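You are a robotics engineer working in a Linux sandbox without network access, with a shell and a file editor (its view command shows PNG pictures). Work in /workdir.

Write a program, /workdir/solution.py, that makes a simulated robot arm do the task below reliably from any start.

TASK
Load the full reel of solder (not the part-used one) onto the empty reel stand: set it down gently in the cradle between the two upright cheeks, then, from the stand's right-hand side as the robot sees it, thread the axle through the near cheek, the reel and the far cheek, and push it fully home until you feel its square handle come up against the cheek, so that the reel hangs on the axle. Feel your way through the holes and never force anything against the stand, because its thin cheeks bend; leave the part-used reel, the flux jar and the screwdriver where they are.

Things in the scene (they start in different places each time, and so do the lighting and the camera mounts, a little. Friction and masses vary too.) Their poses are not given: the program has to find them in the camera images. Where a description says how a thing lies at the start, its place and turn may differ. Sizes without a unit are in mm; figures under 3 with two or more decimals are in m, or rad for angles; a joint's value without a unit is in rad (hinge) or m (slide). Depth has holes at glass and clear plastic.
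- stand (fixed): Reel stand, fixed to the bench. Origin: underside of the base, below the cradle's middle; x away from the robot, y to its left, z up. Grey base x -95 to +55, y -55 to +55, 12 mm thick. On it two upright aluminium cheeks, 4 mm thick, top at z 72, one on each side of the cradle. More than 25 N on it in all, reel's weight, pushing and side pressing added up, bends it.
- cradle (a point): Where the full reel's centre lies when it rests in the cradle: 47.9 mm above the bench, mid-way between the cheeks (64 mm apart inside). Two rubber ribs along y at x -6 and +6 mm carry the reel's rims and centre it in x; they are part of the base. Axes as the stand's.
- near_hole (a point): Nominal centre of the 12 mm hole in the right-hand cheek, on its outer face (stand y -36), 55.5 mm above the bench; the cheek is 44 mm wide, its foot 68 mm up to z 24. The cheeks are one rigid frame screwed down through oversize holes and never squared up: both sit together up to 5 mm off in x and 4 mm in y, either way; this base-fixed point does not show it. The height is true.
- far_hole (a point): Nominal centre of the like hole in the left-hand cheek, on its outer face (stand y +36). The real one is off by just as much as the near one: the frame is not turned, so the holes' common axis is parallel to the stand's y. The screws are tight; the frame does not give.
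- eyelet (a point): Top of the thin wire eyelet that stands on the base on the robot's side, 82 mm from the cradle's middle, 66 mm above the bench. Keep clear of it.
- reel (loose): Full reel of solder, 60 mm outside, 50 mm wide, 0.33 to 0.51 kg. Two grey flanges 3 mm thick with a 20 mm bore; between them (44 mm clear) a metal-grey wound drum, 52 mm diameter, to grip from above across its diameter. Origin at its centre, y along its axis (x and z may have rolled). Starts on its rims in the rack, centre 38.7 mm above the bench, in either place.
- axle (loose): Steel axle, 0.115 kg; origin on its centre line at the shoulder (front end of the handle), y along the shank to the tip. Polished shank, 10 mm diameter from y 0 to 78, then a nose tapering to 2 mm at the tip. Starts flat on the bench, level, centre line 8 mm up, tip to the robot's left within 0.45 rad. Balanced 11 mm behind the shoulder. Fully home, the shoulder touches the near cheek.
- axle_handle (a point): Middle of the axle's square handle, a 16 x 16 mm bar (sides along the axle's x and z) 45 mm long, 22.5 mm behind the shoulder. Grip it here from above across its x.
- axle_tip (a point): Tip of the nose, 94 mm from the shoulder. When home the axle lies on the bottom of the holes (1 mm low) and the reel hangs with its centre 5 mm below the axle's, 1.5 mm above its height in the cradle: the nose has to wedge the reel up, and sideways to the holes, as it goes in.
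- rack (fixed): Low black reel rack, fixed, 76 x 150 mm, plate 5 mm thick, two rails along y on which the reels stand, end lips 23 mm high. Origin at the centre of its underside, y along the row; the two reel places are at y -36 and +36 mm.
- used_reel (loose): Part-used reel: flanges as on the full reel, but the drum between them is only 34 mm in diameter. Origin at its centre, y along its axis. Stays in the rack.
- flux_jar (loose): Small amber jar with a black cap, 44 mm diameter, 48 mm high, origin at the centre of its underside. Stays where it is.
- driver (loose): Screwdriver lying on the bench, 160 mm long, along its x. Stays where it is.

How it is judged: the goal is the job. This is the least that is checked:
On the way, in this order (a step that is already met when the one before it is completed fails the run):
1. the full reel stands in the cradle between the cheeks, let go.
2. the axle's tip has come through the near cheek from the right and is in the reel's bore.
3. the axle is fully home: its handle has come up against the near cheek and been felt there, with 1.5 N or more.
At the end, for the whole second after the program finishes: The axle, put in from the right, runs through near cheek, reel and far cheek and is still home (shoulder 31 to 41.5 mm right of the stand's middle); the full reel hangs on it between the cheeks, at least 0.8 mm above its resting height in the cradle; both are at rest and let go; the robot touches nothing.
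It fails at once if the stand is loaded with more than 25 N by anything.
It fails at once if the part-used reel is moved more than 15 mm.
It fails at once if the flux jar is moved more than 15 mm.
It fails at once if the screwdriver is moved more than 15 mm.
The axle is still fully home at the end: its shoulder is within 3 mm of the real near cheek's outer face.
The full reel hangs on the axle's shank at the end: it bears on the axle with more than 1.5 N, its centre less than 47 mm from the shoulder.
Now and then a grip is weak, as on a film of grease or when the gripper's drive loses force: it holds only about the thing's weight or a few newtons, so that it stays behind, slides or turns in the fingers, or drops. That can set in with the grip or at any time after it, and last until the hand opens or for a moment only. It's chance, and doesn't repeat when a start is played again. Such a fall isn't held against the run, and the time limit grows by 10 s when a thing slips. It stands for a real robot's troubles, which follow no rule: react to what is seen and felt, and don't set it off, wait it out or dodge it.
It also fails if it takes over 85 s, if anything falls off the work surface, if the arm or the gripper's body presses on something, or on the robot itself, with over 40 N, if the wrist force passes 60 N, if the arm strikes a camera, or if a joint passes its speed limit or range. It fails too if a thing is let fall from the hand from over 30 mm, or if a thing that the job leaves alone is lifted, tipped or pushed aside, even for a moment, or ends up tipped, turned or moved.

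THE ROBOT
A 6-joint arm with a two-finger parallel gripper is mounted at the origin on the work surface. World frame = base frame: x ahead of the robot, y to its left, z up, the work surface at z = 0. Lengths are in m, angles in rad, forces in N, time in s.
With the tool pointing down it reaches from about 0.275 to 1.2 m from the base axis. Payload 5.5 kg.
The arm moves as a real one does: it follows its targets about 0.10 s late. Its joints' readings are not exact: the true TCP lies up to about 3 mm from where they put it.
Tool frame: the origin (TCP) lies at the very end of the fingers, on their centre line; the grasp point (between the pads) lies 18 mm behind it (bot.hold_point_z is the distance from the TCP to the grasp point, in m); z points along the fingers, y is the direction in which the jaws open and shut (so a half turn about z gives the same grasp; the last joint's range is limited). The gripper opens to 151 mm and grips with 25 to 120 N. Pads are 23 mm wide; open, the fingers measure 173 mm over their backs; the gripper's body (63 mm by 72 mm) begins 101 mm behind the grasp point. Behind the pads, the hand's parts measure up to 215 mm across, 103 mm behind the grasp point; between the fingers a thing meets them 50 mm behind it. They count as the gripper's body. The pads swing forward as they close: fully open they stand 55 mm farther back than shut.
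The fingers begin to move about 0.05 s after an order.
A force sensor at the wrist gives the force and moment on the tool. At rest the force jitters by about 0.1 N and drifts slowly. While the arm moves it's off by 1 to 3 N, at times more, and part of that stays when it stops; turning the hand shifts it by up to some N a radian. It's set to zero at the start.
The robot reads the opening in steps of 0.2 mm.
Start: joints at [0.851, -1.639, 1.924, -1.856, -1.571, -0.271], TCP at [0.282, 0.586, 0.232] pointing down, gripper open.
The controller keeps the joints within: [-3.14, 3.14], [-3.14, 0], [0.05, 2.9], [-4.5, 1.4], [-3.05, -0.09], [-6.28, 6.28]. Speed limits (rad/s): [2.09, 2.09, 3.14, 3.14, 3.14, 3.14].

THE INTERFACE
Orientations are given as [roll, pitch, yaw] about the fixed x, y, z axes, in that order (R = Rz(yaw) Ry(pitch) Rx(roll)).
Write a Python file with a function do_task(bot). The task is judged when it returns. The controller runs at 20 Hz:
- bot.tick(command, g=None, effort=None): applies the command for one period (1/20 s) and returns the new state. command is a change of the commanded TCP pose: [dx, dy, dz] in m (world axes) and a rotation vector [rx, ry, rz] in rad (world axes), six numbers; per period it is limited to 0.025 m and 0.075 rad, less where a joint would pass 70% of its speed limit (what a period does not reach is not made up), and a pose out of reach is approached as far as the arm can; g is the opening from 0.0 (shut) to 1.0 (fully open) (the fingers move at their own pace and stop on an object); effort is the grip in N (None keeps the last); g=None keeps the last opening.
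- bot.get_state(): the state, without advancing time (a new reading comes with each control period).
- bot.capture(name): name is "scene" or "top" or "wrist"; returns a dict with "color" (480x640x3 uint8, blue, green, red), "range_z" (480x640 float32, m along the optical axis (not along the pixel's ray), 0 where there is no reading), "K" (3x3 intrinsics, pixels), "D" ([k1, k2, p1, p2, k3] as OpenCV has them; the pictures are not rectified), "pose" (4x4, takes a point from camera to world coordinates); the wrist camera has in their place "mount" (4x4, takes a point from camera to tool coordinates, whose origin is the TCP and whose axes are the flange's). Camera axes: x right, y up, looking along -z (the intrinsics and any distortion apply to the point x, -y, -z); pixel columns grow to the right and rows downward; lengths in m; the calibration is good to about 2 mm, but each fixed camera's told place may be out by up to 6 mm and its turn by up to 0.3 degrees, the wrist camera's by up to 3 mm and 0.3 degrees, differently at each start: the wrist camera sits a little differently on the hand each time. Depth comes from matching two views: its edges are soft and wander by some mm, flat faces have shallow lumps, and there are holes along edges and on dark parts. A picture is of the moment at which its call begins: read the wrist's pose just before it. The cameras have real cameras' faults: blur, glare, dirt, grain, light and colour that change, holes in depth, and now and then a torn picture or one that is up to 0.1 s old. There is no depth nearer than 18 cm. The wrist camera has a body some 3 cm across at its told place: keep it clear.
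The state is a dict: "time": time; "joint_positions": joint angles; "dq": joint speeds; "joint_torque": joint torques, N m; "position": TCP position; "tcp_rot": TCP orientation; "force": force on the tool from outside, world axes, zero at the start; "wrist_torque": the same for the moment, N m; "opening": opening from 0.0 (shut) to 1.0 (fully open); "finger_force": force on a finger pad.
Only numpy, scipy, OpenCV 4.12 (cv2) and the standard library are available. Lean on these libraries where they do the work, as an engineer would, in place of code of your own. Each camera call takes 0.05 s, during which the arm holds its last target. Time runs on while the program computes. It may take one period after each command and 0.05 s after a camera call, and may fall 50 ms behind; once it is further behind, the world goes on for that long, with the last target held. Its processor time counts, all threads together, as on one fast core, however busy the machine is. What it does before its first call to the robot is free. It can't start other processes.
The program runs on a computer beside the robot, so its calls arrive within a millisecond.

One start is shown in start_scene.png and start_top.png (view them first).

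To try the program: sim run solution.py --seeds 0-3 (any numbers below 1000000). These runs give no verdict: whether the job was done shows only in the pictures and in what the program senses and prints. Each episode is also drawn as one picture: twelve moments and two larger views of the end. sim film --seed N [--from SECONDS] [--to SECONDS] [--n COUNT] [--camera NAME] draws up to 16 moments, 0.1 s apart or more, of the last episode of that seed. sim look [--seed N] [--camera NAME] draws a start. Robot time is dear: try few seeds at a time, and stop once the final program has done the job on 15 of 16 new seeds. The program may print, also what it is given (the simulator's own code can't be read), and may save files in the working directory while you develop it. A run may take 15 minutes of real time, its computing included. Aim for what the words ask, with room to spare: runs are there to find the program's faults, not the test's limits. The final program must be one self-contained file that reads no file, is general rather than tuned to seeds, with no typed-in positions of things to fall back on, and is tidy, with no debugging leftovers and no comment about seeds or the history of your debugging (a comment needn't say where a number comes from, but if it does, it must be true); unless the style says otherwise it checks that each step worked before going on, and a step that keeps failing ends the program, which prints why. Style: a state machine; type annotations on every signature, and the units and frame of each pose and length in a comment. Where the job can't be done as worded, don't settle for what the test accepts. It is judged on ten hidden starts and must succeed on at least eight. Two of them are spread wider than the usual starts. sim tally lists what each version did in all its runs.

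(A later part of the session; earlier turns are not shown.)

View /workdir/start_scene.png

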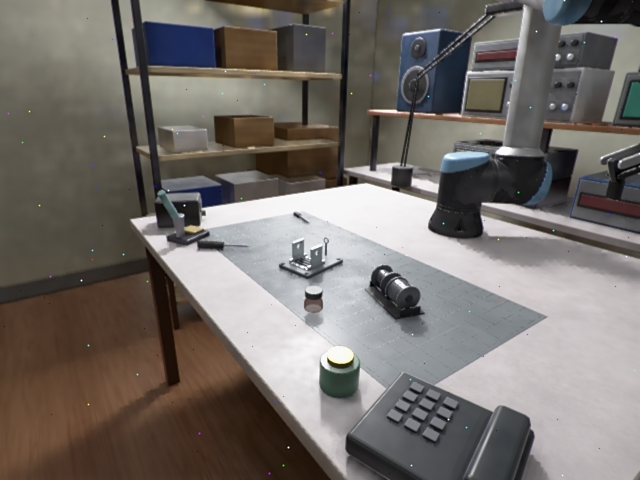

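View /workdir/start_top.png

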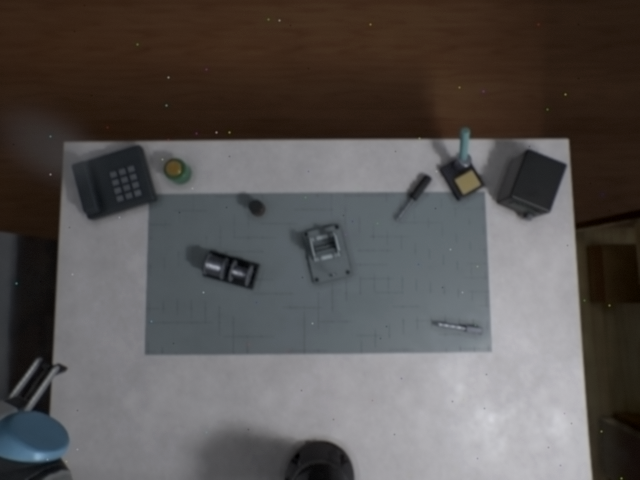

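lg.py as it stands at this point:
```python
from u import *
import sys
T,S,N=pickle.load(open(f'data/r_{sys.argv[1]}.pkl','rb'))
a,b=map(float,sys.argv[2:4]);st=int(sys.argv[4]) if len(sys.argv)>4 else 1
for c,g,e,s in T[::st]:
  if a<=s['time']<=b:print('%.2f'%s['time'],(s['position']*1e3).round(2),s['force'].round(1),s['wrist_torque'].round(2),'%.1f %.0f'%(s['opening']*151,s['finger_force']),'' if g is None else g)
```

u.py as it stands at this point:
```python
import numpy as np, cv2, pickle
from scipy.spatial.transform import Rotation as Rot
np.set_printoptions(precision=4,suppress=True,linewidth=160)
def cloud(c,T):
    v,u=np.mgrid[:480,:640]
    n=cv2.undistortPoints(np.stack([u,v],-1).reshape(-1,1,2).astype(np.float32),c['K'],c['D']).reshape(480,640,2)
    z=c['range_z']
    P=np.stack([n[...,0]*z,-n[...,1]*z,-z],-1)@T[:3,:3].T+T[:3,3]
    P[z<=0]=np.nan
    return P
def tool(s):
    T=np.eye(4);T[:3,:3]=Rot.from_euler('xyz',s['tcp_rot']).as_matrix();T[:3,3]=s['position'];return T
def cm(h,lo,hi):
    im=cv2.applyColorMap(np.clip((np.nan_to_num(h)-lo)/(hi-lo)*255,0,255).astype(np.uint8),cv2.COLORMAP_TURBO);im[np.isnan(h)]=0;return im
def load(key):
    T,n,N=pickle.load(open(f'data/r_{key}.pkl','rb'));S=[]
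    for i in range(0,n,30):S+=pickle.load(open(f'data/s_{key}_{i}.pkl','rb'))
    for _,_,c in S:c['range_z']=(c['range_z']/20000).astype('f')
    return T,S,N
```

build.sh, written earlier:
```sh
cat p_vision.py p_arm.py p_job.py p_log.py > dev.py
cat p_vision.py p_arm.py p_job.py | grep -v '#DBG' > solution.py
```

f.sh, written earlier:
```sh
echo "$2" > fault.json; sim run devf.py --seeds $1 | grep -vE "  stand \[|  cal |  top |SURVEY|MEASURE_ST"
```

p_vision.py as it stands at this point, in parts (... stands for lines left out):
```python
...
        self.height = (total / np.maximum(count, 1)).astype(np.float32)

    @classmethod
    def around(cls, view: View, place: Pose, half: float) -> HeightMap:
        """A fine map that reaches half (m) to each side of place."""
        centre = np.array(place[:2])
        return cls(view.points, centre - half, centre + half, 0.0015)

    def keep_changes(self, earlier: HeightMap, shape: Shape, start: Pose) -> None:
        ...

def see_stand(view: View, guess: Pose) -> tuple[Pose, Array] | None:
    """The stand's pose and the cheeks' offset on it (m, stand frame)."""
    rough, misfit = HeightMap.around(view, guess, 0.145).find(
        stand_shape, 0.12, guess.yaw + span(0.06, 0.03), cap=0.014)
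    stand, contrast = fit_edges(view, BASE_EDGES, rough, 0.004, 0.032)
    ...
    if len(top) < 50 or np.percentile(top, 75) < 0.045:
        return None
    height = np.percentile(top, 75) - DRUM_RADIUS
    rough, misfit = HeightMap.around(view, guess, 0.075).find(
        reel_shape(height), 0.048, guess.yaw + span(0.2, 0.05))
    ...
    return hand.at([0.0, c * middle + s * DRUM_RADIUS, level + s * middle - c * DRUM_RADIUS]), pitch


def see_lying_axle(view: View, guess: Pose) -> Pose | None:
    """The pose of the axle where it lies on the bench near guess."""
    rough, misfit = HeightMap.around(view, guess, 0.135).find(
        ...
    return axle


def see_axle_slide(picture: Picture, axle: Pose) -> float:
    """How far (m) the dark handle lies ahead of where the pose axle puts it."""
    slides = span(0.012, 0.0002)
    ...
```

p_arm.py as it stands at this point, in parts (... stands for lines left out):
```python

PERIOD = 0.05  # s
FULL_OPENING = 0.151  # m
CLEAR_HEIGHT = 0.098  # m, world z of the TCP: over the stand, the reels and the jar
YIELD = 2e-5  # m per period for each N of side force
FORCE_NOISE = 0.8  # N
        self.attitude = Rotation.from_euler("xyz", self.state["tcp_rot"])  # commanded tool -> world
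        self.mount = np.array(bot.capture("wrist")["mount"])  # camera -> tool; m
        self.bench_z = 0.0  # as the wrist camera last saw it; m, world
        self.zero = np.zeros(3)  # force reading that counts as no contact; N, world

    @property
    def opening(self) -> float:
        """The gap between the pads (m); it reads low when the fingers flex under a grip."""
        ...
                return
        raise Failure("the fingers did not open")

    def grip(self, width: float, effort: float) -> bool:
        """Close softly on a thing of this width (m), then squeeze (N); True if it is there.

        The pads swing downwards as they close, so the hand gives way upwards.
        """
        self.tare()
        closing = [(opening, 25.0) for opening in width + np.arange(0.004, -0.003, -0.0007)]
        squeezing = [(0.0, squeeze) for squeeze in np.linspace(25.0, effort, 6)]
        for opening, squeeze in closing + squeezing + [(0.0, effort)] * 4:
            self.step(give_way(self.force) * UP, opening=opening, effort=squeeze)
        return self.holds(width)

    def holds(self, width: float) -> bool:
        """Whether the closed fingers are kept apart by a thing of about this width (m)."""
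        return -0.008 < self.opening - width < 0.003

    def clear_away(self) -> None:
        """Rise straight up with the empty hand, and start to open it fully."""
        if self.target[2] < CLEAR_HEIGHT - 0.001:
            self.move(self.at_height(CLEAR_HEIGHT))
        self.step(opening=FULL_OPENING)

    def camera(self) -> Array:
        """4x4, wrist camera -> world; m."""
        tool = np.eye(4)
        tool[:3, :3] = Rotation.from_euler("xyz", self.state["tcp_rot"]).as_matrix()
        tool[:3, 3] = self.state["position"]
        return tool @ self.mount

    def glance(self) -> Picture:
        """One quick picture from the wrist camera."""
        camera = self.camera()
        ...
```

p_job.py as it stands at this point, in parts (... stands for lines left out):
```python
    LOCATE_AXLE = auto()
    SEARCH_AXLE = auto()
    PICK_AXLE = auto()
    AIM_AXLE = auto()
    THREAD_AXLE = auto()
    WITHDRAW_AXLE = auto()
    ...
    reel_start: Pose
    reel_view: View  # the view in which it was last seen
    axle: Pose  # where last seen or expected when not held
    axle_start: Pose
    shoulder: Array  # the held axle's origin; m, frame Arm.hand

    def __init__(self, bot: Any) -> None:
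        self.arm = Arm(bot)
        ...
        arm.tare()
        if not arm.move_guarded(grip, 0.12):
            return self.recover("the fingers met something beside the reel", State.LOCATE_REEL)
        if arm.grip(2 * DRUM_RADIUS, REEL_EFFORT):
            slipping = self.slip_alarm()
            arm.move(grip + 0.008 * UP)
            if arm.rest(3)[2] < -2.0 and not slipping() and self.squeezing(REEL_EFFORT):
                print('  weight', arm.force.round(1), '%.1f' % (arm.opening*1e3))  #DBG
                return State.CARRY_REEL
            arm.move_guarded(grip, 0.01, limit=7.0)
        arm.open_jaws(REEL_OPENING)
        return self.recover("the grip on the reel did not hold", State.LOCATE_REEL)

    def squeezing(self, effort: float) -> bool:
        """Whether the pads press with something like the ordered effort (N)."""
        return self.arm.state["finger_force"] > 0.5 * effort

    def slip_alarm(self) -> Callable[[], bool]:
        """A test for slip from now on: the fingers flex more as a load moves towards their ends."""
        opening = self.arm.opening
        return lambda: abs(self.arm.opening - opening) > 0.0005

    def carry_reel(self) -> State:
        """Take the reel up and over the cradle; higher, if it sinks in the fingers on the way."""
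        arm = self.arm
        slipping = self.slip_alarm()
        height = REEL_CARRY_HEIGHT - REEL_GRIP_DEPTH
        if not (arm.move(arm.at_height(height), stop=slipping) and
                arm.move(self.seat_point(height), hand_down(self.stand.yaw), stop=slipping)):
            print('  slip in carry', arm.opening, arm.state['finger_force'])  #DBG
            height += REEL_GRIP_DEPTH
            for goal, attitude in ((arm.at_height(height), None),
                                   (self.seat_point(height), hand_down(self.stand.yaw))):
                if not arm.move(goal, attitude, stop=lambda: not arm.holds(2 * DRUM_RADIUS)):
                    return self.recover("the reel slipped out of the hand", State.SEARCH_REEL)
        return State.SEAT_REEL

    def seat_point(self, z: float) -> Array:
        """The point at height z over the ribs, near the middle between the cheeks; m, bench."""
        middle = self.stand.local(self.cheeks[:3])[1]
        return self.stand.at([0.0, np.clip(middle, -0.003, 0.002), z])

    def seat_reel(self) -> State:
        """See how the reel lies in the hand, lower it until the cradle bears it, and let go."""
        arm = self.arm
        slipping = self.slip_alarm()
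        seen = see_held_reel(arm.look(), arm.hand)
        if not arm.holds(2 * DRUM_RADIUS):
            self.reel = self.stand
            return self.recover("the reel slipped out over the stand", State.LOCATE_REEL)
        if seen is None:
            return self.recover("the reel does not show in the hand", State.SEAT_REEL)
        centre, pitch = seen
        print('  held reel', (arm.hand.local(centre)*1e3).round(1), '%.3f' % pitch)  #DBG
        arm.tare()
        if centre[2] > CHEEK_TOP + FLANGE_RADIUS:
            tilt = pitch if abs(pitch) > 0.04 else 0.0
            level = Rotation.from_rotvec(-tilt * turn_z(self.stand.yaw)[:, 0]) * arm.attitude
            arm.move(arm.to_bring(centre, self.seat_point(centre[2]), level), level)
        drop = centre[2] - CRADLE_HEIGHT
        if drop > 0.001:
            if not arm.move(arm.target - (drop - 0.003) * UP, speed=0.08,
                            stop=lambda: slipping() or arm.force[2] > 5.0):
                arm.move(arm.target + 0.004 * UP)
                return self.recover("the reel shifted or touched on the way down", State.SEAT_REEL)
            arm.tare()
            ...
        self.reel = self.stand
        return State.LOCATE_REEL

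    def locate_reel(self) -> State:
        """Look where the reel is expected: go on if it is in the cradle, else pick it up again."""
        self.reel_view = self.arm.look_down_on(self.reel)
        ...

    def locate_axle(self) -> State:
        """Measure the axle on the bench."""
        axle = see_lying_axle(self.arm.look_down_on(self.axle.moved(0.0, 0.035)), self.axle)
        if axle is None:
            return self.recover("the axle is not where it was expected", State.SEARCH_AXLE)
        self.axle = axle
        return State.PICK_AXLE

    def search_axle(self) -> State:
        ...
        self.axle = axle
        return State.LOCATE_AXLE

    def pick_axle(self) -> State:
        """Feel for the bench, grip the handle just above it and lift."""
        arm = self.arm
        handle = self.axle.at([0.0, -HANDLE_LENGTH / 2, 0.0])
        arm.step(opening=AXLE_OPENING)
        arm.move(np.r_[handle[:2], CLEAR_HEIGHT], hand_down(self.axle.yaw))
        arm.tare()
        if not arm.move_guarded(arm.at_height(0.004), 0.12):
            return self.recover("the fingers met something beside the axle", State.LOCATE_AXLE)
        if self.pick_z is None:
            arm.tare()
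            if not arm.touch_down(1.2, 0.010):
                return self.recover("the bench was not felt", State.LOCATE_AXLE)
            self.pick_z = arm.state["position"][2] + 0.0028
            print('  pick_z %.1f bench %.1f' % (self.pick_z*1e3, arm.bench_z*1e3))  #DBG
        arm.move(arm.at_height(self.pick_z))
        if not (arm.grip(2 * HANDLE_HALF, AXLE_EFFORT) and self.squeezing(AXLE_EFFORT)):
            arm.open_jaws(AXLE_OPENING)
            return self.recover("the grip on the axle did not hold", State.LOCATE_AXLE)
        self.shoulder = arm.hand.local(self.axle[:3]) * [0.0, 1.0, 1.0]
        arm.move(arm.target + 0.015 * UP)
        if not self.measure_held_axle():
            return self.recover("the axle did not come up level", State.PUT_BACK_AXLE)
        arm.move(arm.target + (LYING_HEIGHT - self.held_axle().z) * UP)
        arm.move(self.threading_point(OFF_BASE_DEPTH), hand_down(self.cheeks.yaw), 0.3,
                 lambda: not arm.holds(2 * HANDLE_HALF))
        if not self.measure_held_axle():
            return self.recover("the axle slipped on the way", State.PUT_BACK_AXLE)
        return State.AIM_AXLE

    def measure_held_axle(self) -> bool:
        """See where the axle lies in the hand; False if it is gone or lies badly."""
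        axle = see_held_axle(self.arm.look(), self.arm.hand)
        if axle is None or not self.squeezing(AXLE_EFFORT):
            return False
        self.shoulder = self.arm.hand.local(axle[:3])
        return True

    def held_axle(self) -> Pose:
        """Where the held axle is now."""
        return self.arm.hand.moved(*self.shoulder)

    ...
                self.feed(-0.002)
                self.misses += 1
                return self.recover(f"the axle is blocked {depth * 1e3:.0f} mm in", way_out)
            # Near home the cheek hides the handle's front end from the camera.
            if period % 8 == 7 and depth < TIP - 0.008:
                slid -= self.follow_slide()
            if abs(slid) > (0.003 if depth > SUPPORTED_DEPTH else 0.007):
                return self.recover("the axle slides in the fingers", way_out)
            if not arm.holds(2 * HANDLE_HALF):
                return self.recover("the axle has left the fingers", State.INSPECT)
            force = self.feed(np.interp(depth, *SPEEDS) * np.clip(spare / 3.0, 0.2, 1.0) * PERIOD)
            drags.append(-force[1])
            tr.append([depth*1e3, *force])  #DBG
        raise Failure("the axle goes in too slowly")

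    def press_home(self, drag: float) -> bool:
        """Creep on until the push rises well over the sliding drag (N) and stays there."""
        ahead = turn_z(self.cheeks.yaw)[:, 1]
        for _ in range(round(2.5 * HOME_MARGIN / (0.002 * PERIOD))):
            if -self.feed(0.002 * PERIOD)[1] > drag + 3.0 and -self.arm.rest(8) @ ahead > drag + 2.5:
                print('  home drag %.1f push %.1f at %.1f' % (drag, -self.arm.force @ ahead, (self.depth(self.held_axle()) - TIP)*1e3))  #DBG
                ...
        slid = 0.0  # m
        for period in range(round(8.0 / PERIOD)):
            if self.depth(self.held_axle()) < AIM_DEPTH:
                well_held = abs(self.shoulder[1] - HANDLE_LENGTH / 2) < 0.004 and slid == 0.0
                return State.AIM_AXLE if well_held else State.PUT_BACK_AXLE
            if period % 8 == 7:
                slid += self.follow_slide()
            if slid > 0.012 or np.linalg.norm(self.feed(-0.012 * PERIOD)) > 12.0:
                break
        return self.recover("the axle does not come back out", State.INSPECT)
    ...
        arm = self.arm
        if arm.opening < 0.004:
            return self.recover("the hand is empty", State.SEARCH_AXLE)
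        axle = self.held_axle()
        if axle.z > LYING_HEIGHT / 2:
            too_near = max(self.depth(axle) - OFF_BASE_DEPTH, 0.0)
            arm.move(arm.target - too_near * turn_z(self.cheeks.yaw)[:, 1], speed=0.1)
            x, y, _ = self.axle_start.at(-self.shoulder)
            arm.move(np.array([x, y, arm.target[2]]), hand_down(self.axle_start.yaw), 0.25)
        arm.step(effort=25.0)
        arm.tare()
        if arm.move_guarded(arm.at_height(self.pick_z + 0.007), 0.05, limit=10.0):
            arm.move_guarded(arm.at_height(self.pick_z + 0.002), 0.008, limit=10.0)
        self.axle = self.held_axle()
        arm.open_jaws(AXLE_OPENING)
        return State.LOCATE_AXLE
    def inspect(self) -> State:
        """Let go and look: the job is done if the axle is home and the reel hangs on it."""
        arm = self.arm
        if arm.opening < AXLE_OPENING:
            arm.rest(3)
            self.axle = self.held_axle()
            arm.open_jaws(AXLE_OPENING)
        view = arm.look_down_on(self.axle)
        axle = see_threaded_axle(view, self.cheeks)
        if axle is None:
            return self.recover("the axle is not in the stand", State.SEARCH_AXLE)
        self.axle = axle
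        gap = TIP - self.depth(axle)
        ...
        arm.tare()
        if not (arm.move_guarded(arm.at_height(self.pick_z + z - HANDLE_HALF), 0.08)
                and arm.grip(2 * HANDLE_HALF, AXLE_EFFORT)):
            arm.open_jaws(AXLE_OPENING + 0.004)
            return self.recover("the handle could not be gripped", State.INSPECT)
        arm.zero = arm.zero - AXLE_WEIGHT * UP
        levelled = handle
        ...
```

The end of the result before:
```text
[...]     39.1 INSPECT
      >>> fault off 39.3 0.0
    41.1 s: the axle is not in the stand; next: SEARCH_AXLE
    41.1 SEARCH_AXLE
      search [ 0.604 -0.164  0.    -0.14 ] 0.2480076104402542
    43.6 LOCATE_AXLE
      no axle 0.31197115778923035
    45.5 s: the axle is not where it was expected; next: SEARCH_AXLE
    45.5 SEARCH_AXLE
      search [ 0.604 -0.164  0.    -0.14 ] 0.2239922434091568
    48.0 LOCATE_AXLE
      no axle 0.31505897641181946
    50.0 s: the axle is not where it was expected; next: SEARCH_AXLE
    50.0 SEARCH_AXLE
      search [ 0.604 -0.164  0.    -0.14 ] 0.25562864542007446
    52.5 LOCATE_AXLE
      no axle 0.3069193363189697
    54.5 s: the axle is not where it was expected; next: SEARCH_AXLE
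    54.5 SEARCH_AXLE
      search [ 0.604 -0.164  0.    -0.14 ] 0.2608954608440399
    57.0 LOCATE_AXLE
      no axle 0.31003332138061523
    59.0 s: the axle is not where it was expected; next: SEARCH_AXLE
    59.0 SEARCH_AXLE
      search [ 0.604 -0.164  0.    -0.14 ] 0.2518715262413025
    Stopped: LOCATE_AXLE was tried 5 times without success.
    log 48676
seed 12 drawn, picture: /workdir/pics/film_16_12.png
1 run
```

```bash
cd /workdir; python3 lg.py 36050 37.9 39.0; echo; python3 lg.py 36050 44.0 44.9 2;echo; python3 lg.py 36050 49.8 51 2; sim film --seed 12 --from 36.5 --to 45.3 --n 16 --camera wrist; python3 - <<'E'
from u import *
T,S,N=load(48676)
r=[cv2.resize(c['color'][60:300,240:400],None,fx=2,fy=2) for n,s,c in S if 36.3<s['time']<39.2][::2][:6]
a=[(s,c) for n,s,c in S if n=='wrist' and 45<s['time']<45.6][0];b=[(s,c) for n,s,c in S if n=='wrist' and 40.5<s['time']<41.2][0]
while len(r)<6:r.append(r[0]*0)
cv2.imwrite('m.png',np.vstack([np.hstack(r),np.hstack([b[1]['color'],a[1]['color'],cm(cloud(a[1],tool(a[0])@a[1]['mount'])[...,2],0,.05)])]))
E
```

View /workdir/m.png

```text
37.92 [ 425.16 -414.8     2.49] [-0.2  0.1  0.2] [ 0. -0.  0.] 18.6 0 0.1185430463576159
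37.98 [ 425.14 -414.81    2.5 ] [-0.1  0.1  0.2] [-0.   -0.01 -0.  ] 17.8 0 0.11390728476821192
38.02 [ 425.14 -414.79    2.49] [-0.2  0.1  0.1] [-0.   -0.01  0.  ] 17.2 0 0.10927152317880795
38.08 [ 425.16 -414.81    2.5 ] [-0.1 -0.1  0.2] [-0.  0.  0.] 16.5 0 0.10463576158940399
38.12 [ 425.16 -414.83    2.53] [-0.2  0.1  0.7] [0.03 0.01 0.  ] 15.9 2 0.09999999999999999
38.17 [ 425.22 -414.92    2.61] [0. 0. 1.] [0.03 0.02 0.01] 15.5 10 0.09536423841059603
38.23 [ 425.27 -414.98    2.67] [-0.4  0.4  2.3] [0.13 0.04 0.  ] 14.9 17 0.09072847682119206
38.27 [ 425.3  -415.05    2.75] [-0.4  0.5  3.4] [ 0.24  0.07 -0.01] 14.5 24 0.0
38.33 [ 425.37 -415.15    2.84] [0.1 0.2 3.3] [ 0.07 -0.07 -0.  ] 13.9 32 0.0
38.38 [ 425.41 -415.23    2.93] [ 0.5 -0.3  3.5] [-0.19 -0.21  0.01] 13.3 39 0.0
38.42 [ 425.38 -415.2     2.93] [ 0.4 -0.7  0. ] [-0.11 -0.07  0.  ] 13.9 34 0.0
38.48 [ 425.22 -414.94    2.77] [-0.3 -0.  -0.5] [-0.02 -0.01  0.  ] 15.9 4 0.0
38.52 [ 425.17 -414.85    2.7 ] [-0.2  0.   0.1] [-0.05 -0.03  0.01] 15.9 3 0.0
38.58 [ 425.16 -414.83    2.69] [-0.3 -0.2  0.3] [-0.06 -0.04  0.01] 15.9 2 0.0
38.62 [ 425.17 -414.85    2.71] [-0.4 -0.2  0.2] [-0.06 -0.03 -0.01] 15.9 2 0.0
38.67 [ 425.17 -414.83    2.69] [-0.2 -0.1  0.1] [-0.06 -0.04  0.  ] 15.9 2 0.0
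38.73 [ 425.15 -414.82    2.68] [-0.3  0.   0.2] [-0.06 -0.05  0.  ] 15.9 2 0.0
38.77 [ 425.16 -414.84    2.7 ] [-0.2 -0.   0.5] [-0.06 -0.04 -0.  ] 15.9 2 0.2119205298013245
38.83 [ 425.16 -414.81    2.69] [-0.4  0.1  0.3] [ 0. -0.  0.] 22.2 0 0.2119205298013245
38.88 [ 425.15 -414.8     2.67] [-0.3 -0.1  0.4] [ 0.   -0.01  0.01] 30.1 0 0.2119205298013245
38.92 [ 425.16 -414.8     2.75] [-0.  -0.  -0.4] [-0.01 -0.01  0.01] 31.9 0 
38.98 [ 425.06 -414.67    3.37] [-0.3 -0.1 -1.1] [-0.01 -0.    0.01] 31.9 0 

44.03 [ 424.74 -414.47    2.52] [-0.4 -0.3  0.8] [0.08 0.02 0.  ] 15.9 2 0.09999999999999999
44.13 [ 424.84 -414.63    2.68] [-0.2  0.   2.3] [ 0.14  0.03 -0.  ] 14.9 17 0.09072847682119206
44.23 [ 424.95 -414.79    2.85] [ 0.  -0.2  3.6] [ 0.1  -0.05 -0.  ] 13.9 32 0.0
44.33 [ 424.95 -414.82    2.92] [-0.5 -0.6  0.3] [-0.08 -0.04  0.  ] 14.9 20 0.0
44.43 [ 424.77 -414.49    2.72] [-0.3 -0.5  0.6] [-0.07 -0.04  0.01] 15.7 6 0.0
44.53 [ 424.73 -414.46    2.69] [-0.2 -0.5  0.2] [-0.06 -0.05  0.01] 15.7 5 0.0
44.63 [ 424.75 -414.48    2.71] [-0.3 -0.6  0.3] [-0.07 -0.04  0.  ] 15.7 5 0.0
44.73 [ 424.72 -414.44    2.69] [-0.3 -0.4  0.2] [ 0.  0. -0.] 22.0 0 0.2119205298013245
44.83 [ 424.73 -414.45    2.69] [-0.3 -0.4  0.4] [ 0.01 -0.   -0.01] 31.9 0 0.2119205298013245

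49.85 [ 424.29 -414.07    2.49] [-0.  -0.1  0.3] [-0. -0.  0.] 17.8 0 0.11390728476821192
49.95 [ 424.31 -414.1     2.51] [-0.2 -0.1  0.3] [ 0.01 -0.    0.01] 16.5 0 0.10463576158940399
50.05 [ 424.36 -414.18    2.59] [-0.2 -0.   1.2] [0.04 0.02 0.  ] 15.5 10 0.09536423841059603
50.15 [ 424.45 -414.33    2.74] [-0.2  0.4  3.7] [0.22 0.07 0.  ] 14.5 24 0.0
50.25 [ 424.56 -414.5     2.94] [ 0.5 -0.5  3.7] [-0.15 -0.19  0.01] 13.3 39 0.0
50.35 [ 424.63 -414.63    3.13] [ 0.5 -0.8  4.8] [-0.26 -0.24 -0.01] 12.1 54 0.0
50.45 [ 424.63 -414.65    3.25] [ 0.4 -1.   4.5] [-0.27 -0.19 -0.01] 11.5 61 0.0
50.55 [ 424.52 -414.52    3.26] [ 0.3 -0.7  3.4] [-0.21 -0.12  0.01] 11.5 61 0.0
50.65 [ 424.43 -414.37    3.32] [ 0.  -0.4  0. ] [-0.11 -0.06  0.  ] 11.5 61 
50.75 [ 424.1  -413.75    5.69] [-0.7 -0.4 -2.4] [0.   0.01 0.  ] 11.3 61 
50.85 [ 424.18 -413.88   12.8 ] [-0.7 -0.4 -0.6] [-0.01 -0.    0.01] 11.3 61 
50.95 [ 424.4  -414.25   17.31] [-0.2 -0.3 -0.3] [-0.04 -0.01  0.  ] 11.3 61 
picture: /workdir/pics/part_1_12.png
```

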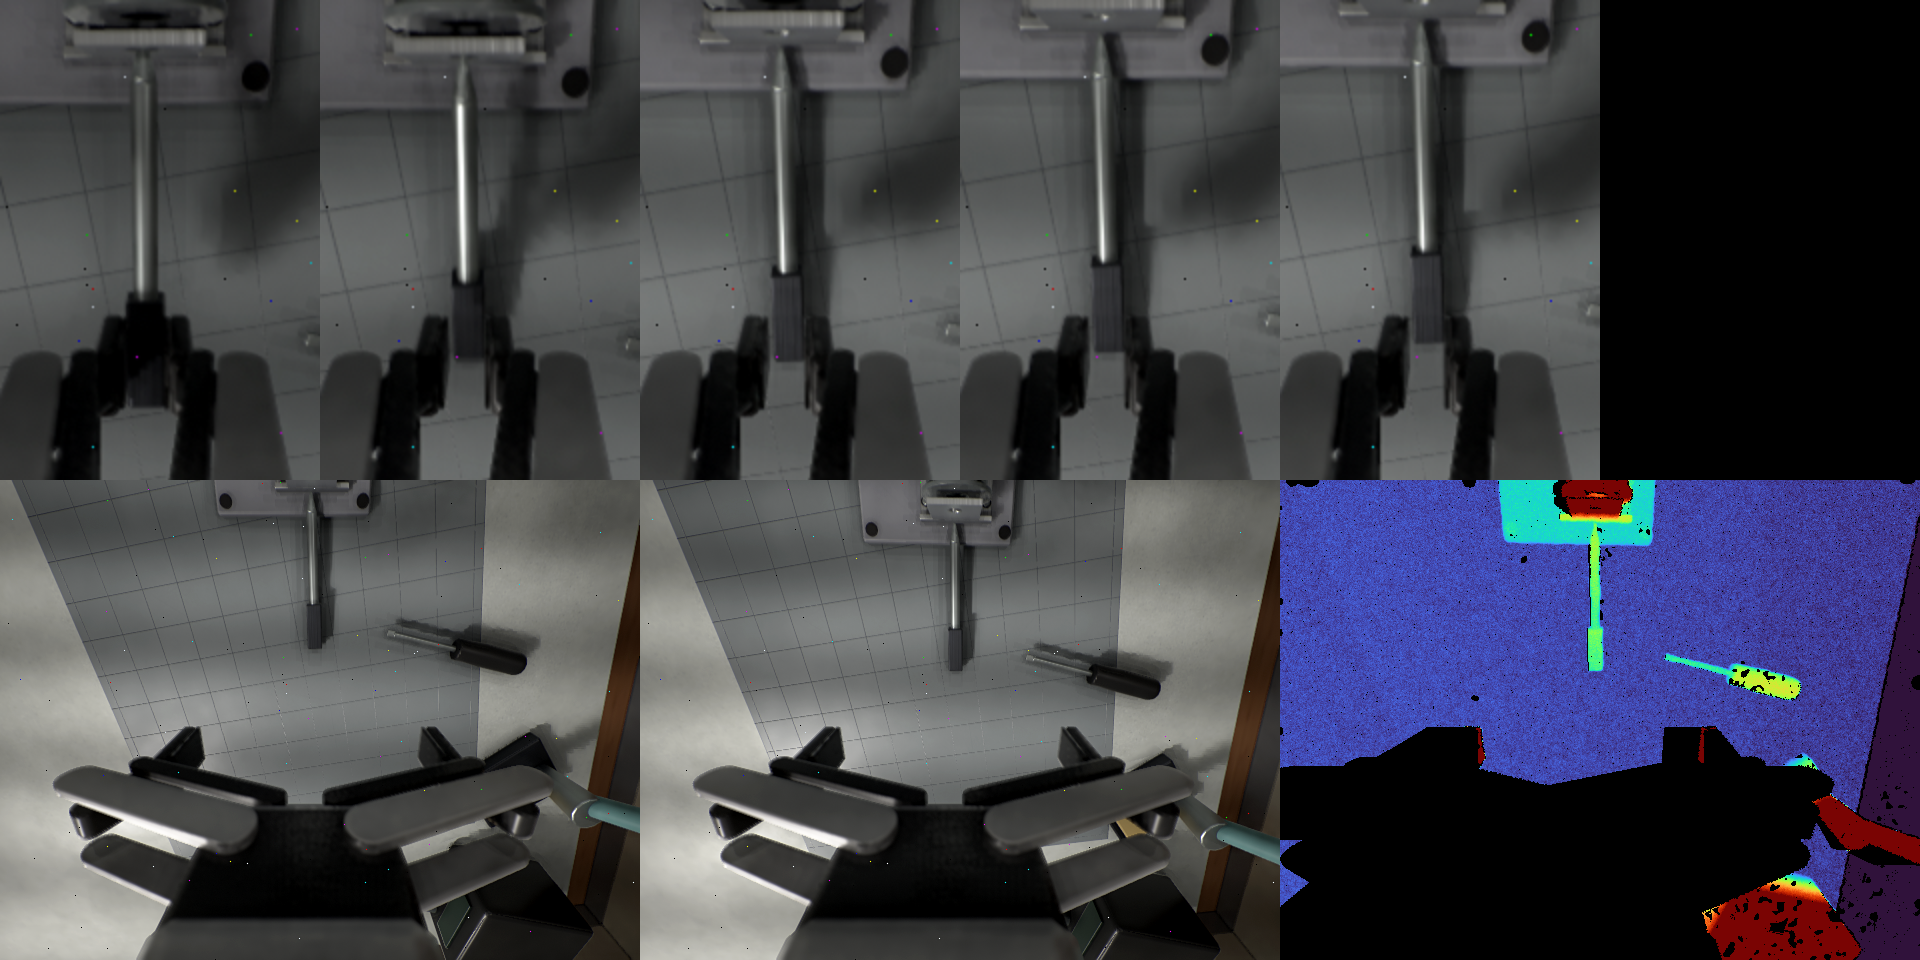

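```bash
cd /workdir; python3 - <<'E'
def sub(s,a,b):
    assert s.count(a)==1,(s.count(a),a);return s.replace(a,b)
def between(s,a,b,new):
    i=s.index(a);j=s.index(b,i);return s[:i]+new+s[j:]
s=open('p_vision.py').read()
s=between(s,'def see_lying_axle','def see_axle_slide','''def see_lying_axle(view: View, guess: Pose, stand: Pose) -> tuple[Pose, float] | None:
    """The axle near guess, at the height of its handle, and its rise (rad) if it leans on something."""
    p = stand.local(view.points)
    off_stand = view.points[np.any(np.abs(p[:, :2] - [-0.02, 0.0]) > [0.079, 0.059], axis=1)]
    rough, misfit = HeightMap.around(off_stand, guess, 0.135).find(
        axle_shape, 0.105, guess.yaw + span(0.12, 0.015), cap=0.013)
    p = rough.local(off_stand)
    _, y, z = p[(np.abs(p[:, 0]) < 0.002) & (p[:, 2] > HANDLE_HALF) & (p[:, 2] < 0.05)].T
    shank, handle = np.abs(y - 0.035) < 0.028, np.abs(y + HANDLE_LENGTH / 2) < 0.016
    if misfit > 0.2 or np.count_nonzero(shank) < 40 or np.count_nonzero(handle) < 15:
        print('  no axle', misfit)  #DBG
        return None
    rise = float(np.arctan(np.polyfit(y[shank], z[shank], 1)[0]))
    print('  rise %.3f h %.1f' % (rise, np.median(z[handle])*1e3), shank.sum(), handle.sum())  #DBG
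    rise, height = (rise, np.median(z[handle]) - HANDLE_HALF) if abs(rise) > 0.018 else (0.0, HANDLE_HALF)
    axle, _ = fit_edges(view, HANDLE_EDGES, rough.moved(0.0, 0.0, height), 0.002)
    print('  axle', np.array(axle), 'misfit %.3f con %.2f' % (misfit, _), rough.local(axle[:3])*1e3)  #DBG
    return axle, rise


''')
s=sub(s,"def around(cls, view: View, place","def around(cls, points: Array, place")
s=sub(s,'"""A fine map that reaches','"""A fine map of points (m, bench) that reaches')
s=sub(s,"cls(view.points, centre","cls(points, centre")
s=s.replace("HeightMap.around(view, ","HeightMap.around(view.points, ")
open('p_vision.py','w').write(s)

s=open('p_arm.py').read()
s=between(s,'    def grip(','    def holds','''    def grip(self, width: float, effort: float) -> bool:
        """Close softly on a thing of this width (m), then squeeze (N); a weak grip is taken anew.

        The pads swing downwards as they close, so the hand gives way upwards.
        Returns False, with the hand open, if no firm grip came of it.
        """
        self.tare()
        self.effort = effort
        closing = [(opening, LEAST_EFFORT) for opening in width + np.arange(0.004, -0.003, -0.0007)]
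        squeezing = [(0.0, squeeze) for squeeze in np.linspace(LEAST_EFFORT, effort, 6)]
        for _ in range(3):
            for opening, squeeze in closing + squeezing + [(0.0, effort)] * 5:
                self.step(give_way(self.force) * UP, opening=opening, effort=squeeze)
            if self.holds(width) and self.grip_is_firm():
                return True
            print('  weak grip, again', self.opening, self.state['finger_force'])  #DBG
            self.open_jaws(width + 0.016)
            self.move(start)
        return False

    def grip_is_firm(self) -> bool:
        """Whether the pads press with something like the effort of the last grip."""
        return self.state["finger_force"] > 0.5 * self.effort

    def sink_alarm(self) -> Callable[[], bool]:
        """A test for the load sinking from now on: the fingers flex more as it nears their ends."""
        opening = self.opening
        return lambda: self.opening < opening - 0.0005

''').replace("        self.effort = effort\n","        self.effort, start = effort, self.target\n")
s=sub(s,"CLEAR_HEIGHT = ","LEAST_EFFORT = 25.0  # N\nCLEAR_HEIGHT = ")
s=sub(s,"no contact; N, world\n","no contact; N, world\n        self.effort = LEAST_EFFORT  # of the last grip; N\n")
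open('p_arm.py','w').write(s)

s=open('p_job.py').read()
s=between(s,"        if arm.grip(2 * DRUM_RADIUS","    def locate_reel",'''        if arm.grip(2 * DRUM_RADIUS, REEL_EFFORT):
            sinking, gripped_at = arm.sink_alarm(), arm.target
            arm.move(gripped_at + 0.008 * UP)
            if arm.rest(3)[2] < -2.0 and arm.grip_is_firm() and not sinking():
                print('  weight', arm.force.round(1), '%.1f' % (arm.opening*1e3))  #DBG
                return State.CARRY_REEL
            arm.move_guarded(gripped_at, 0.008, limit=7.0)
        arm.open_jaws(REEL_OPENING)
        return self.recover("the grip on the reel did not hold", State.LOCATE_REEL)

    def carry_reel(self) -> State:
        """Take the reel up and over the cradle; higher, if it sinks in the fingers on the way."""
        arm = self.arm
        sinking = arm.sink_alarm()
        height = arm.target[2] + REEL_CARRY_HEIGHT - self.reel.z
        if not arm.move(arm.at_height(height), stop=lambda: sinking() or not arm.grip_is_firm()):
            return self.recover("the grip on the reel gave way on lifting", State.SET_DOWN_REEL)
        # Between the cheeks, but with both rims well on the ribs.
        middle = np.clip(self.stand.local(self.cheeks[:3])[1], -0.003, 0.002)
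        self.reel = self.stand.moved(0.0, middle, CRADLE_HEIGHT)
        above, attitude = np.r_[self.reel[:2], height], hand_down(self.stand.yaw)
        if not arm.move(above, attitude, stop=sinking):
            print('  slip in carry', arm.opening, arm.state['finger_force'])  #DBG
            for goal, turn in ((arm.target, None), (above, attitude)):
                if not arm.move(goal + REEL_GRIP_DEPTH * UP, turn,
                                stop=lambda: not arm.holds(2 * DRUM_RADIUS)):
                    return self.recover("the reel slipped out of the hand", State.SEARCH_REEL)
        return State.SET_DOWN_REEL

    def set_down_reel(self) -> State:
        """See how the reel lies in the hand, lower it until it is borne at self.reel, and let go."""
        arm = self.arm
        sinking = arm.sink_alarm()
        seen = see_held_reel(arm.look(), arm.hand)
        if not arm.holds(2 * DRUM_RADIUS):
            arm.open_jaws(REEL_OPENING)
            return self.recover("the reel slipped out of the hand", State.LOCATE_REEL)
        if seen is None:
            return self.recover("the reel does not show in the hand", State.SET_DOWN_REEL)
        centre, pitch = seen
        print('  held reel', (arm.hand.local(centre)*1e3).round(1), '%.3f' % pitch, arm.opening)  #DBG
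        arm.tare()
        if centre[2] > CHEEK_TOP + FLANGE_RADIUS:
            tilt = pitch if abs(pitch) > 0.04 else 0.0
            level = Rotation.from_rotvec(-tilt * turn_z(self.reel.yaw)[:, 0]) * arm.attitude
            arm.move(arm.to_bring(centre, np.r_[self.reel[:2], centre[2]], level), level)
        drop = centre[2] - self.reel.z
        if drop > 0.001:
            if not arm.move(arm.target - (drop - 0.0025) * UP, speed=0.08,
                            stop=lambda: sinking() or arm.force[2] > 5.0):
                arm.move(arm.target + 0.004 * UP)
                return self.recover("the reel sank or touched on the way down", State.SET_DOWN_REEL)
            arm.tare()
            z0 = arm.target[2]  #DBG
            if not arm.touch_down(1.5, 0.007):
                return self.recover("nothing was felt under the reel", State.SET_DOWN_REEL)
            print('  seated after %.1f' % ((z0 - arm.target[2])*1e3), arm.force.round(1))  #DBG
        arm.open_jaws(REEL_OPENING)
        return State.LOCATE_REEL

''')
s=s.replace("SEAT_REEL","SET_DOWN_REEL")
s=between(s,"        axle = see_lying_axle(","        return State.PICK_AXLE",'''        view = self.arm.look_down_on(self.axle.moved(0.0, 0.035))
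        seen = see_lying_axle(view, self.axle, self.stand)
        if seen is None:
            return self.recover("the axle is not where it was expected", State.SEARCH_AXLE)
        self.axle, self.axle_rise = seen
''')
s=sub(s,"    axle_start: Pose\n","    axle_start: Pose\n    axle_rise: float  # of the lying axle towards its tip; rad\n")
s=between(s,"    def pick_axle","    def measure_held_axle",'''    def pick_axle(self) -> State:
        """Feel for the bench, grip the handle just above it and lift it a little."""
        arm = self.arm
        handle = self.axle.at([0.0, -HANDLE_LENGTH / 2, 0.0])
        raised = max(handle[2] - HANDLE_HALF, 0.0)
        arm.step(opening=AXLE_OPENING)
        arm.move(np.r_[handle[:2], CLEAR_HEIGHT], hand_down(self.axle.yaw, self.axle_rise))
        arm.tare()
        if not arm.move_guarded(arm.at_height(0.0035 + raised), 0.15):
            return self.recover("the fingers met something beside the axle", State.LOCATE_AXLE)
        if self.pick_z is None:
            arm.tare()
            if not arm.touch_down(1.2, 0.010 + raised):
                return self.recover("the bench was not felt", State.LOCATE_AXLE)
            self.pick_z = arm.state["position"][2] + 0.0028
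        arm.move(arm.at_height(self.pick_z + raised))
        if not arm.grip(2 * HANDLE_HALF, AXLE_EFFORT):
            return self.recover("the grip on the axle did not hold", State.LOCATE_AXLE)
        self.shoulder = arm.hand.local(self.axle[:3])
        arm.move(arm.target + turn_z(self.axle.yaw) @ [0.0, -0.004, 0.015], hand_down(self.axle.yaw))
        if not self.measure_held_axle():
            return self.recover("the axle did not come up well held", State.PUT_BACK_AXLE)
        return State.CARRY_AXLE

    def carry_axle(self) -> State:
        """Take the axle to the right of the stand, in line with the holes."""
        arm = self.arm
        arm.move(self.clear_of_base() + (LYING_HEIGHT - self.held_axle().z) * UP)
        arrived = arm.move(self.threading_point(OFF_BASE_DEPTH), hand_down(self.cheeks.yaw), 0.3,
                           stop=lambda: not (arm.holds(2 * HANDLE_HALF) and arm.grip_is_firm()))
        if not (arrived and self.measure_held_axle()):
            return self.recover("the grip on the axle gave way in carrying", State.PUT_BACK_AXLE)
        return State.AIM_AXLE

    def clear_of_base(self) -> Array:
        """The present target (m, world), drawn back as needed to get the axle's tip off the base."""
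        too_near = max(self.depth(self.held_axle()) - OFF_BASE_DEPTH, 0.0)
        return self.arm.target - too_near * turn_z(self.cheeks.yaw)[:, 1]

''')
s=sub(s,"    AIM_AXLE = auto()","    CARRY_AXLE = auto()\n    AIM_AXLE = auto()")
s=sub(s,"not self.squeezing(AXLE_EFFORT)","not self.arm.grip_is_firm()")
s=between(s,"            # Near home the cheek hides","            force = self.feed(np.interp",'''            if not arm.holds(2 * HANDLE_HALF):
                return self.recover("the axle has left the fingers", State.INSPECT)
            # With the nose in the hole it is safest to go on to where the axle can be let go.
            if not arm.grip_is_firm() and not 0.003 < depth <= SUPPORTED_DEPTH:
                return self.recover("the grip on the axle has gone weak", way_out)
            # Near home the cheek hides the handle's front end from the camera.
            if period % 8 == 7 and depth < TIP - 0.008:
                slid -= self.follow_slide()
            if abs(slid) > (0.003 if depth > SUPPORTED_DEPTH else 0.007):
                return self.recover("the axle slides in the fingers", way_out)
''')
s=sub(s,"well_held = abs(self.shoulder[1] - HANDLE_LENGTH / 2) < 0.004 and slid == 0.0","well_held = abs(self.shoulder[1] - HANDLE_LENGTH / 2) < 0.004 and self.arm.grip_is_firm()")
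s=sub(s,"            if slid > 0.012 or np.linalg.norm(self.feed(-0.012 * PERIOD)) > 12.0:","            force = self.feed(-0.012 * PERIOD)\n            if slid > 0.012 or np.linalg.norm(force) > 12.0 or not self.arm.holds(2 * HANDLE_HALF):")
s=between(s,"        axle = self.held_axle()\n        if axle.z >","            x, y, _ = self.axle_start",'''        if self.held_axle().z > 0.035:
            arm.move(self.clear_of_base(), speed=0.1)
''')
s=sub(s,"effort=25.0","effort=LEAST_EFFORT")
s=sub(s,'"the axle is not in the stand", State.SEARCH_AXLE','"the axle is not in the stand", State.LOCATE_AXLE')
s=sub(s,"        if arm.opening < AXLE_OPENING:\n","        if arm.opening < AXLE_OPENING - 0.005:\n")
s=sub(s,"            arm.open_jaws(AXLE_OPENING + 0.004)\n","")
open('p_job.py','w').write(s)
E
sh build.sh
sh f.sh 12 '[{"state":"carry_reel","at":0.3,"for":99,"w":51.3,"N":4},{"state":"thread_axle","at":2.5,"for":0.3,"w":16.5}]'
sh f.sh 13 '[{"state":"carry_reel","at":1.1,"for":0.09,"w":52.1},{"state":"thread_axle","at":3.5,"for":99,"w":15.6,"N":0.55,"hide":1}]'
```

```text
seed 12: stopped at 95.01 s: out of time (95.01 s, 1.38 s of it while the program computed)
  peaks (forces smoothed over 0.04 s; joint_speed as a share of its limit): {'wrist_N': 10.88, 'joint_speed': 0.44}
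  printed:
    7.0 CHOOSE_REEL
      reel [0.6253 0.144  0.     0.21  ] misfit 0.119 [ 2.6 38.8  6.1 -1.  16.3] 0.29
      reel [0.6117 0.216  0.     0.21  ] misfit 0.031 [ 0.7 38.8 15.9  3.6 25.1] 0.33
    8.4 PICK_REEL
      room 0.032 937
      weight [ 0.1  0.6 -4.5] 49.4
    12.9 CARRY_REEL
      >>> fault on 13.2
    13.5 s: the grip on the reel gave way on lifting; next: SET_DOWN_REEL
    13.5 SET_DOWN_REEL
      held reel [-0.  -0.3 25.1] 0.003 0.05135001326259946
      seated after 3.5 [ 0.1 -0.2  3.2]
      >>> fault off 17.5 4.220508556027198
    17.7 LOCATE_REEL
      reel [0.6131 0.2168 0.     0.2259] misfit 0.040 [-1.1 38.4  0.9  1.7 25.6] 0.31
      reel in stand [-55.3 243.7  38.4]
      reel [0.6128 0.2158 0.     0.2268] misfit 0.034 [-0.6 38.4 -1.5  3.3 25.5] 0.30
    19.8 PICK_REEL
      room 0.031 833
      weight [ 0.3 -0.1 -4.8] 49.4
    24.1 CARRY_REEL
    26.0 SET_DOWN_REEL
      held reel [-0.  -0.4 24.8] 0.009 0.04936738726790451
      seated after 3.8 [-1.2  0.5  3.5]
    30.4 LOCATE_REEL
      reel [ 0.6266 -0.0341  0.     -0.1607] misfit 0.053 [ 0.  47.7  2.7  0.8 25.3] 0.31
      reel in stand [-0.8 -1.5 47.7]
    32.1 LOCATE_AXLE
      rise -0.005 h 15.9 218 93
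      axle [ 0.4207 -0.3492  0.008   0.035 ] misfit 0.024 con 0.28 [0.  1.6 8. ]
    33.9 PICK_AXLE
      held axle n 406 slope -0.0011 z 22.18 slide 0.0 con 0.69
    40.4 CARRY_AXLE
      held axle n 417 slope 0.0003 z 54.14 slide -0.2 con 0.59
    42.6 AIM_AXLE
      held axle n 415 slope 0.0000 z 54.41 slide 0.0 con 0.59
    45.0 THREAD_AXLE
      >>> fault on 47.5
      >>> fault off 47.8 0.0
    48.0 s: the axle has left the fingers; next: INSPECT
    48.0 INSPECT
    50.0 s: the axle is not in the stand; next: LOCATE_AXLE
    50.0 LOCATE_AXLE
      no axle 0.22626343369483948
    50.9 s: the axle is not where it was expected; next: SEARCH_AXLE
    50.9 SEARCH_AXLE
      search [ 0.596 -0.176  0.     0.07 ] 0.19977803528308868
    53.5 LOCATE_AXLE
      rise 0.044 h 16.8 236 103
      axle [ 0.5963 -0.1727  0.0088  0.01  ] misfit 0.058 con 0.31 [ 1.     -0.5     8.8302]
    55.5 PICK_AXLE
      held axle n 417 slope -0.0043 z 22.90 slide 1.0 con 0.62
    59.9 CARRY_AXLE
      held axle n 387 slope -0.0816 z 45.95 slide -3.6 con 0.21
    61.3 s: the grip on the axle gave way in carrying; next: PUT_BACK_AXLE
    61.3 PUT_BACK_AXLE
    66.0 LOCATE_AXLE
      rise 0.002 h 15.7 218 122
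      axle [ 0.4193 -0.3573  0.008   0.05  ] misfit 0.019 con 0.34 [-0.1  1.5  8. ]
    67.8 PICK_AXLE
      held axle n 408 slope -0.0012 z 22.20 slide 0.0 con 0.71
    72.1 CARRY_AXLE
      held axle n 414 slope -0.0003 z 54.01 slide -0.2 con 0.66
    74.4 AIM_AXLE
      held axle n 417 slope -0.0019 z 54.45 slide -0.2 con 0.62
    76.7 THREAD_AXLE
      F -10:0.5/-0.3/0.5 2:0.5/-0.5/0.3 14:0.5/-1.6/-1.0 26:0.6/-1.5/-1.2 38:0.8/-1.3/-1.0 50:1.3/-1.3/-1.3 62:1.1/-2.0/-1.2 74:1.2/-4.4/-1.3 86:0.9/-3.0/-1.3
      slides max 0.8 line [  0.  -38.4  54. ]
      home drag 2.8 push 7.2 at 0.5
    93.5 INSPECT
    log 48676
seed 12 drawn, picture: /workdir/pics/film_17_12.png
1 run
seed 13: stopped at 85.00 s: out of time (85.0 s, 1.22 s of it while the program computed)
  peaks (forces smoothed over 0.04 s; joint_speed as a share of its limit): {'wrist_N': 27.65, 'joint_speed': 0.49}
  printed:
    7.0 CHOOSE_REEL
      reel [0.5292 0.1177 0.     0.28  ] misfit 0.121 [ 1.3 38.9  3.   2.8 16.5] 0.29
      reel [0.5093 0.1883 0.     0.28  ] misfit 0.031 [ 0.  38.4  9.   1.2 25.7] 0.31
    8.4 PICK_REEL
      room 0.031 915
      weight [-0.1 -0.3 -4.5] 49.4
    12.9 CARRY_REEL
      >>> fault on 14.0
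      >>> fault off 14.1 0.0
      slip in carry 0.04361777188328912 80.34140951753216
    14.6 s: the reel slipped out of the hand; next: SEARCH_REEL
    14.6 SEARCH_REEL
      search [ 0.592  0.036  0.    -2.45 ] 0.02208692766726017
    16.5 LOCATE_REEL
      reel [0.5897 0.0353 0.     0.6916] misfit 0.042 [-0.1 29.7  7.7  0.6 25.4] 0.32
      reel in stand [-3.1 97.5 29.7]
      reel [0.5904 0.0344 0.     0.6993] misfit 0.032 [-0.1 29.6  4.1 -3.  25.5] 0.31
    19.2 PICK_REEL
      room 0.025 916
      weight [-0.1  0.  -4.3] 49.6
    23.6 CARRY_REEL
    25.6 SET_DOWN_REEL
      held reel [ 0.  -0.8 24. ] 0.002 0.049565649867374
      seated after 3.4 [-1.4  0.6  3.5]
    29.8 LOCATE_REEL
      reel [ 0.5808 -0.0593  0.     -0.1179] misfit 0.056 [-0.8 47.4  1.5  1.9 25.6] 0.31
      reel in stand [-1.6  2.7 47.4]
    31.6 LOCATE_AXLE
      rise -0.008 h 15.9 227 100
      axle [ 0.439  -0.4406  0.008   0.615 ] misfit 0.029 con 0.26 [-0.5  2.4  8. ]
    33.6 PICK_AXLE
      held axle n 418 slope -0.0001 z 22.28 slide 0.2 con 0.58
    39.9 CARRY_AXLE
      held axle n 412 slope -0.0008 z 54.49 slide -0.6 con 0.28
    42.2 AIM_AXLE
      held axle n 412 slope -0.0001 z 54.44 slide -0.4 con 0.26
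    44.6 THREAD_AXLE
      >>> fault on 48.1
      slid 5.4 at 23.9 [-0.3  0.1  1.5]
      slid -2.6 at 24.3 [-0.5 -0.1  1.2]
      slid -2.8 at 24.7 [0.1 0.  1.1]
      slid -9.4 at 25.7 [-0.2  0.   1.4]
    52.4 s: the axle slides in the fingers; next: WITHDRAW_AXLE
    52.4 WITHDRAW_AXLE
      slid 2.8 at 26.6 [-0.1  0.4  1.2]
      slid 4.6 at 26.4 [-0.4  0.3  1.1]
      slid 4.0 at 25.6 [0.3 0.6 1.4]
      slid 3.8 at 24.6 [0.1 0.3 1. ]
    54.5 s: the axle does not come back out; next: INSPECT
    54.5 INSPECT
      >>> fault off 54.7 0.0
      threaded [   0.3566 -101.5323   19.1169] [  -0.7434 -103.2323   19.1169] 0.08723409260779419
    56.5 s: the handle is 67 mm off the cheek; next: REGRIP_AXLE
    56.5 REGRIP_AXLE
      weak grip, again 0.01387838196286472 29.899712204933167
    66.2 THREAD_AXLE
      slid -10.0 at 18.7 [-0.4 -1.1  2. ]
    66.6 s: the axle slides in the fingers; next: WITHDRAW_AXLE
    66.6 WITHDRAW_AXLE
    69.1 PUT_BACK_AXLE
    73.4 LOCATE_AXLE
      rise -0.004 h 16.0 218 99
      axle [ 0.4393 -0.4411  0.008   0.6   ] misfit 0.022 con 0.27 [-0.9  0.2  8. ]
    75.1 PICK_AXLE
      held axle n 421 slope -0.0029 z 22.28 slide 0.2 con 0.58
    79.5 CARRY_AXLE
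      held axle n 414 slope -0.0003 z 54.50 slide -0.6 con 0.28
    81.8 AIM_AXLE
      held axle n 411 slope 0.0023 z 54.44 slide -0.6 con 0.28
    84.1 THREAD_AXLE
    log 63376
seed 13 drawn, picture: /workdir/pics/film_18_13.png
1 run
```

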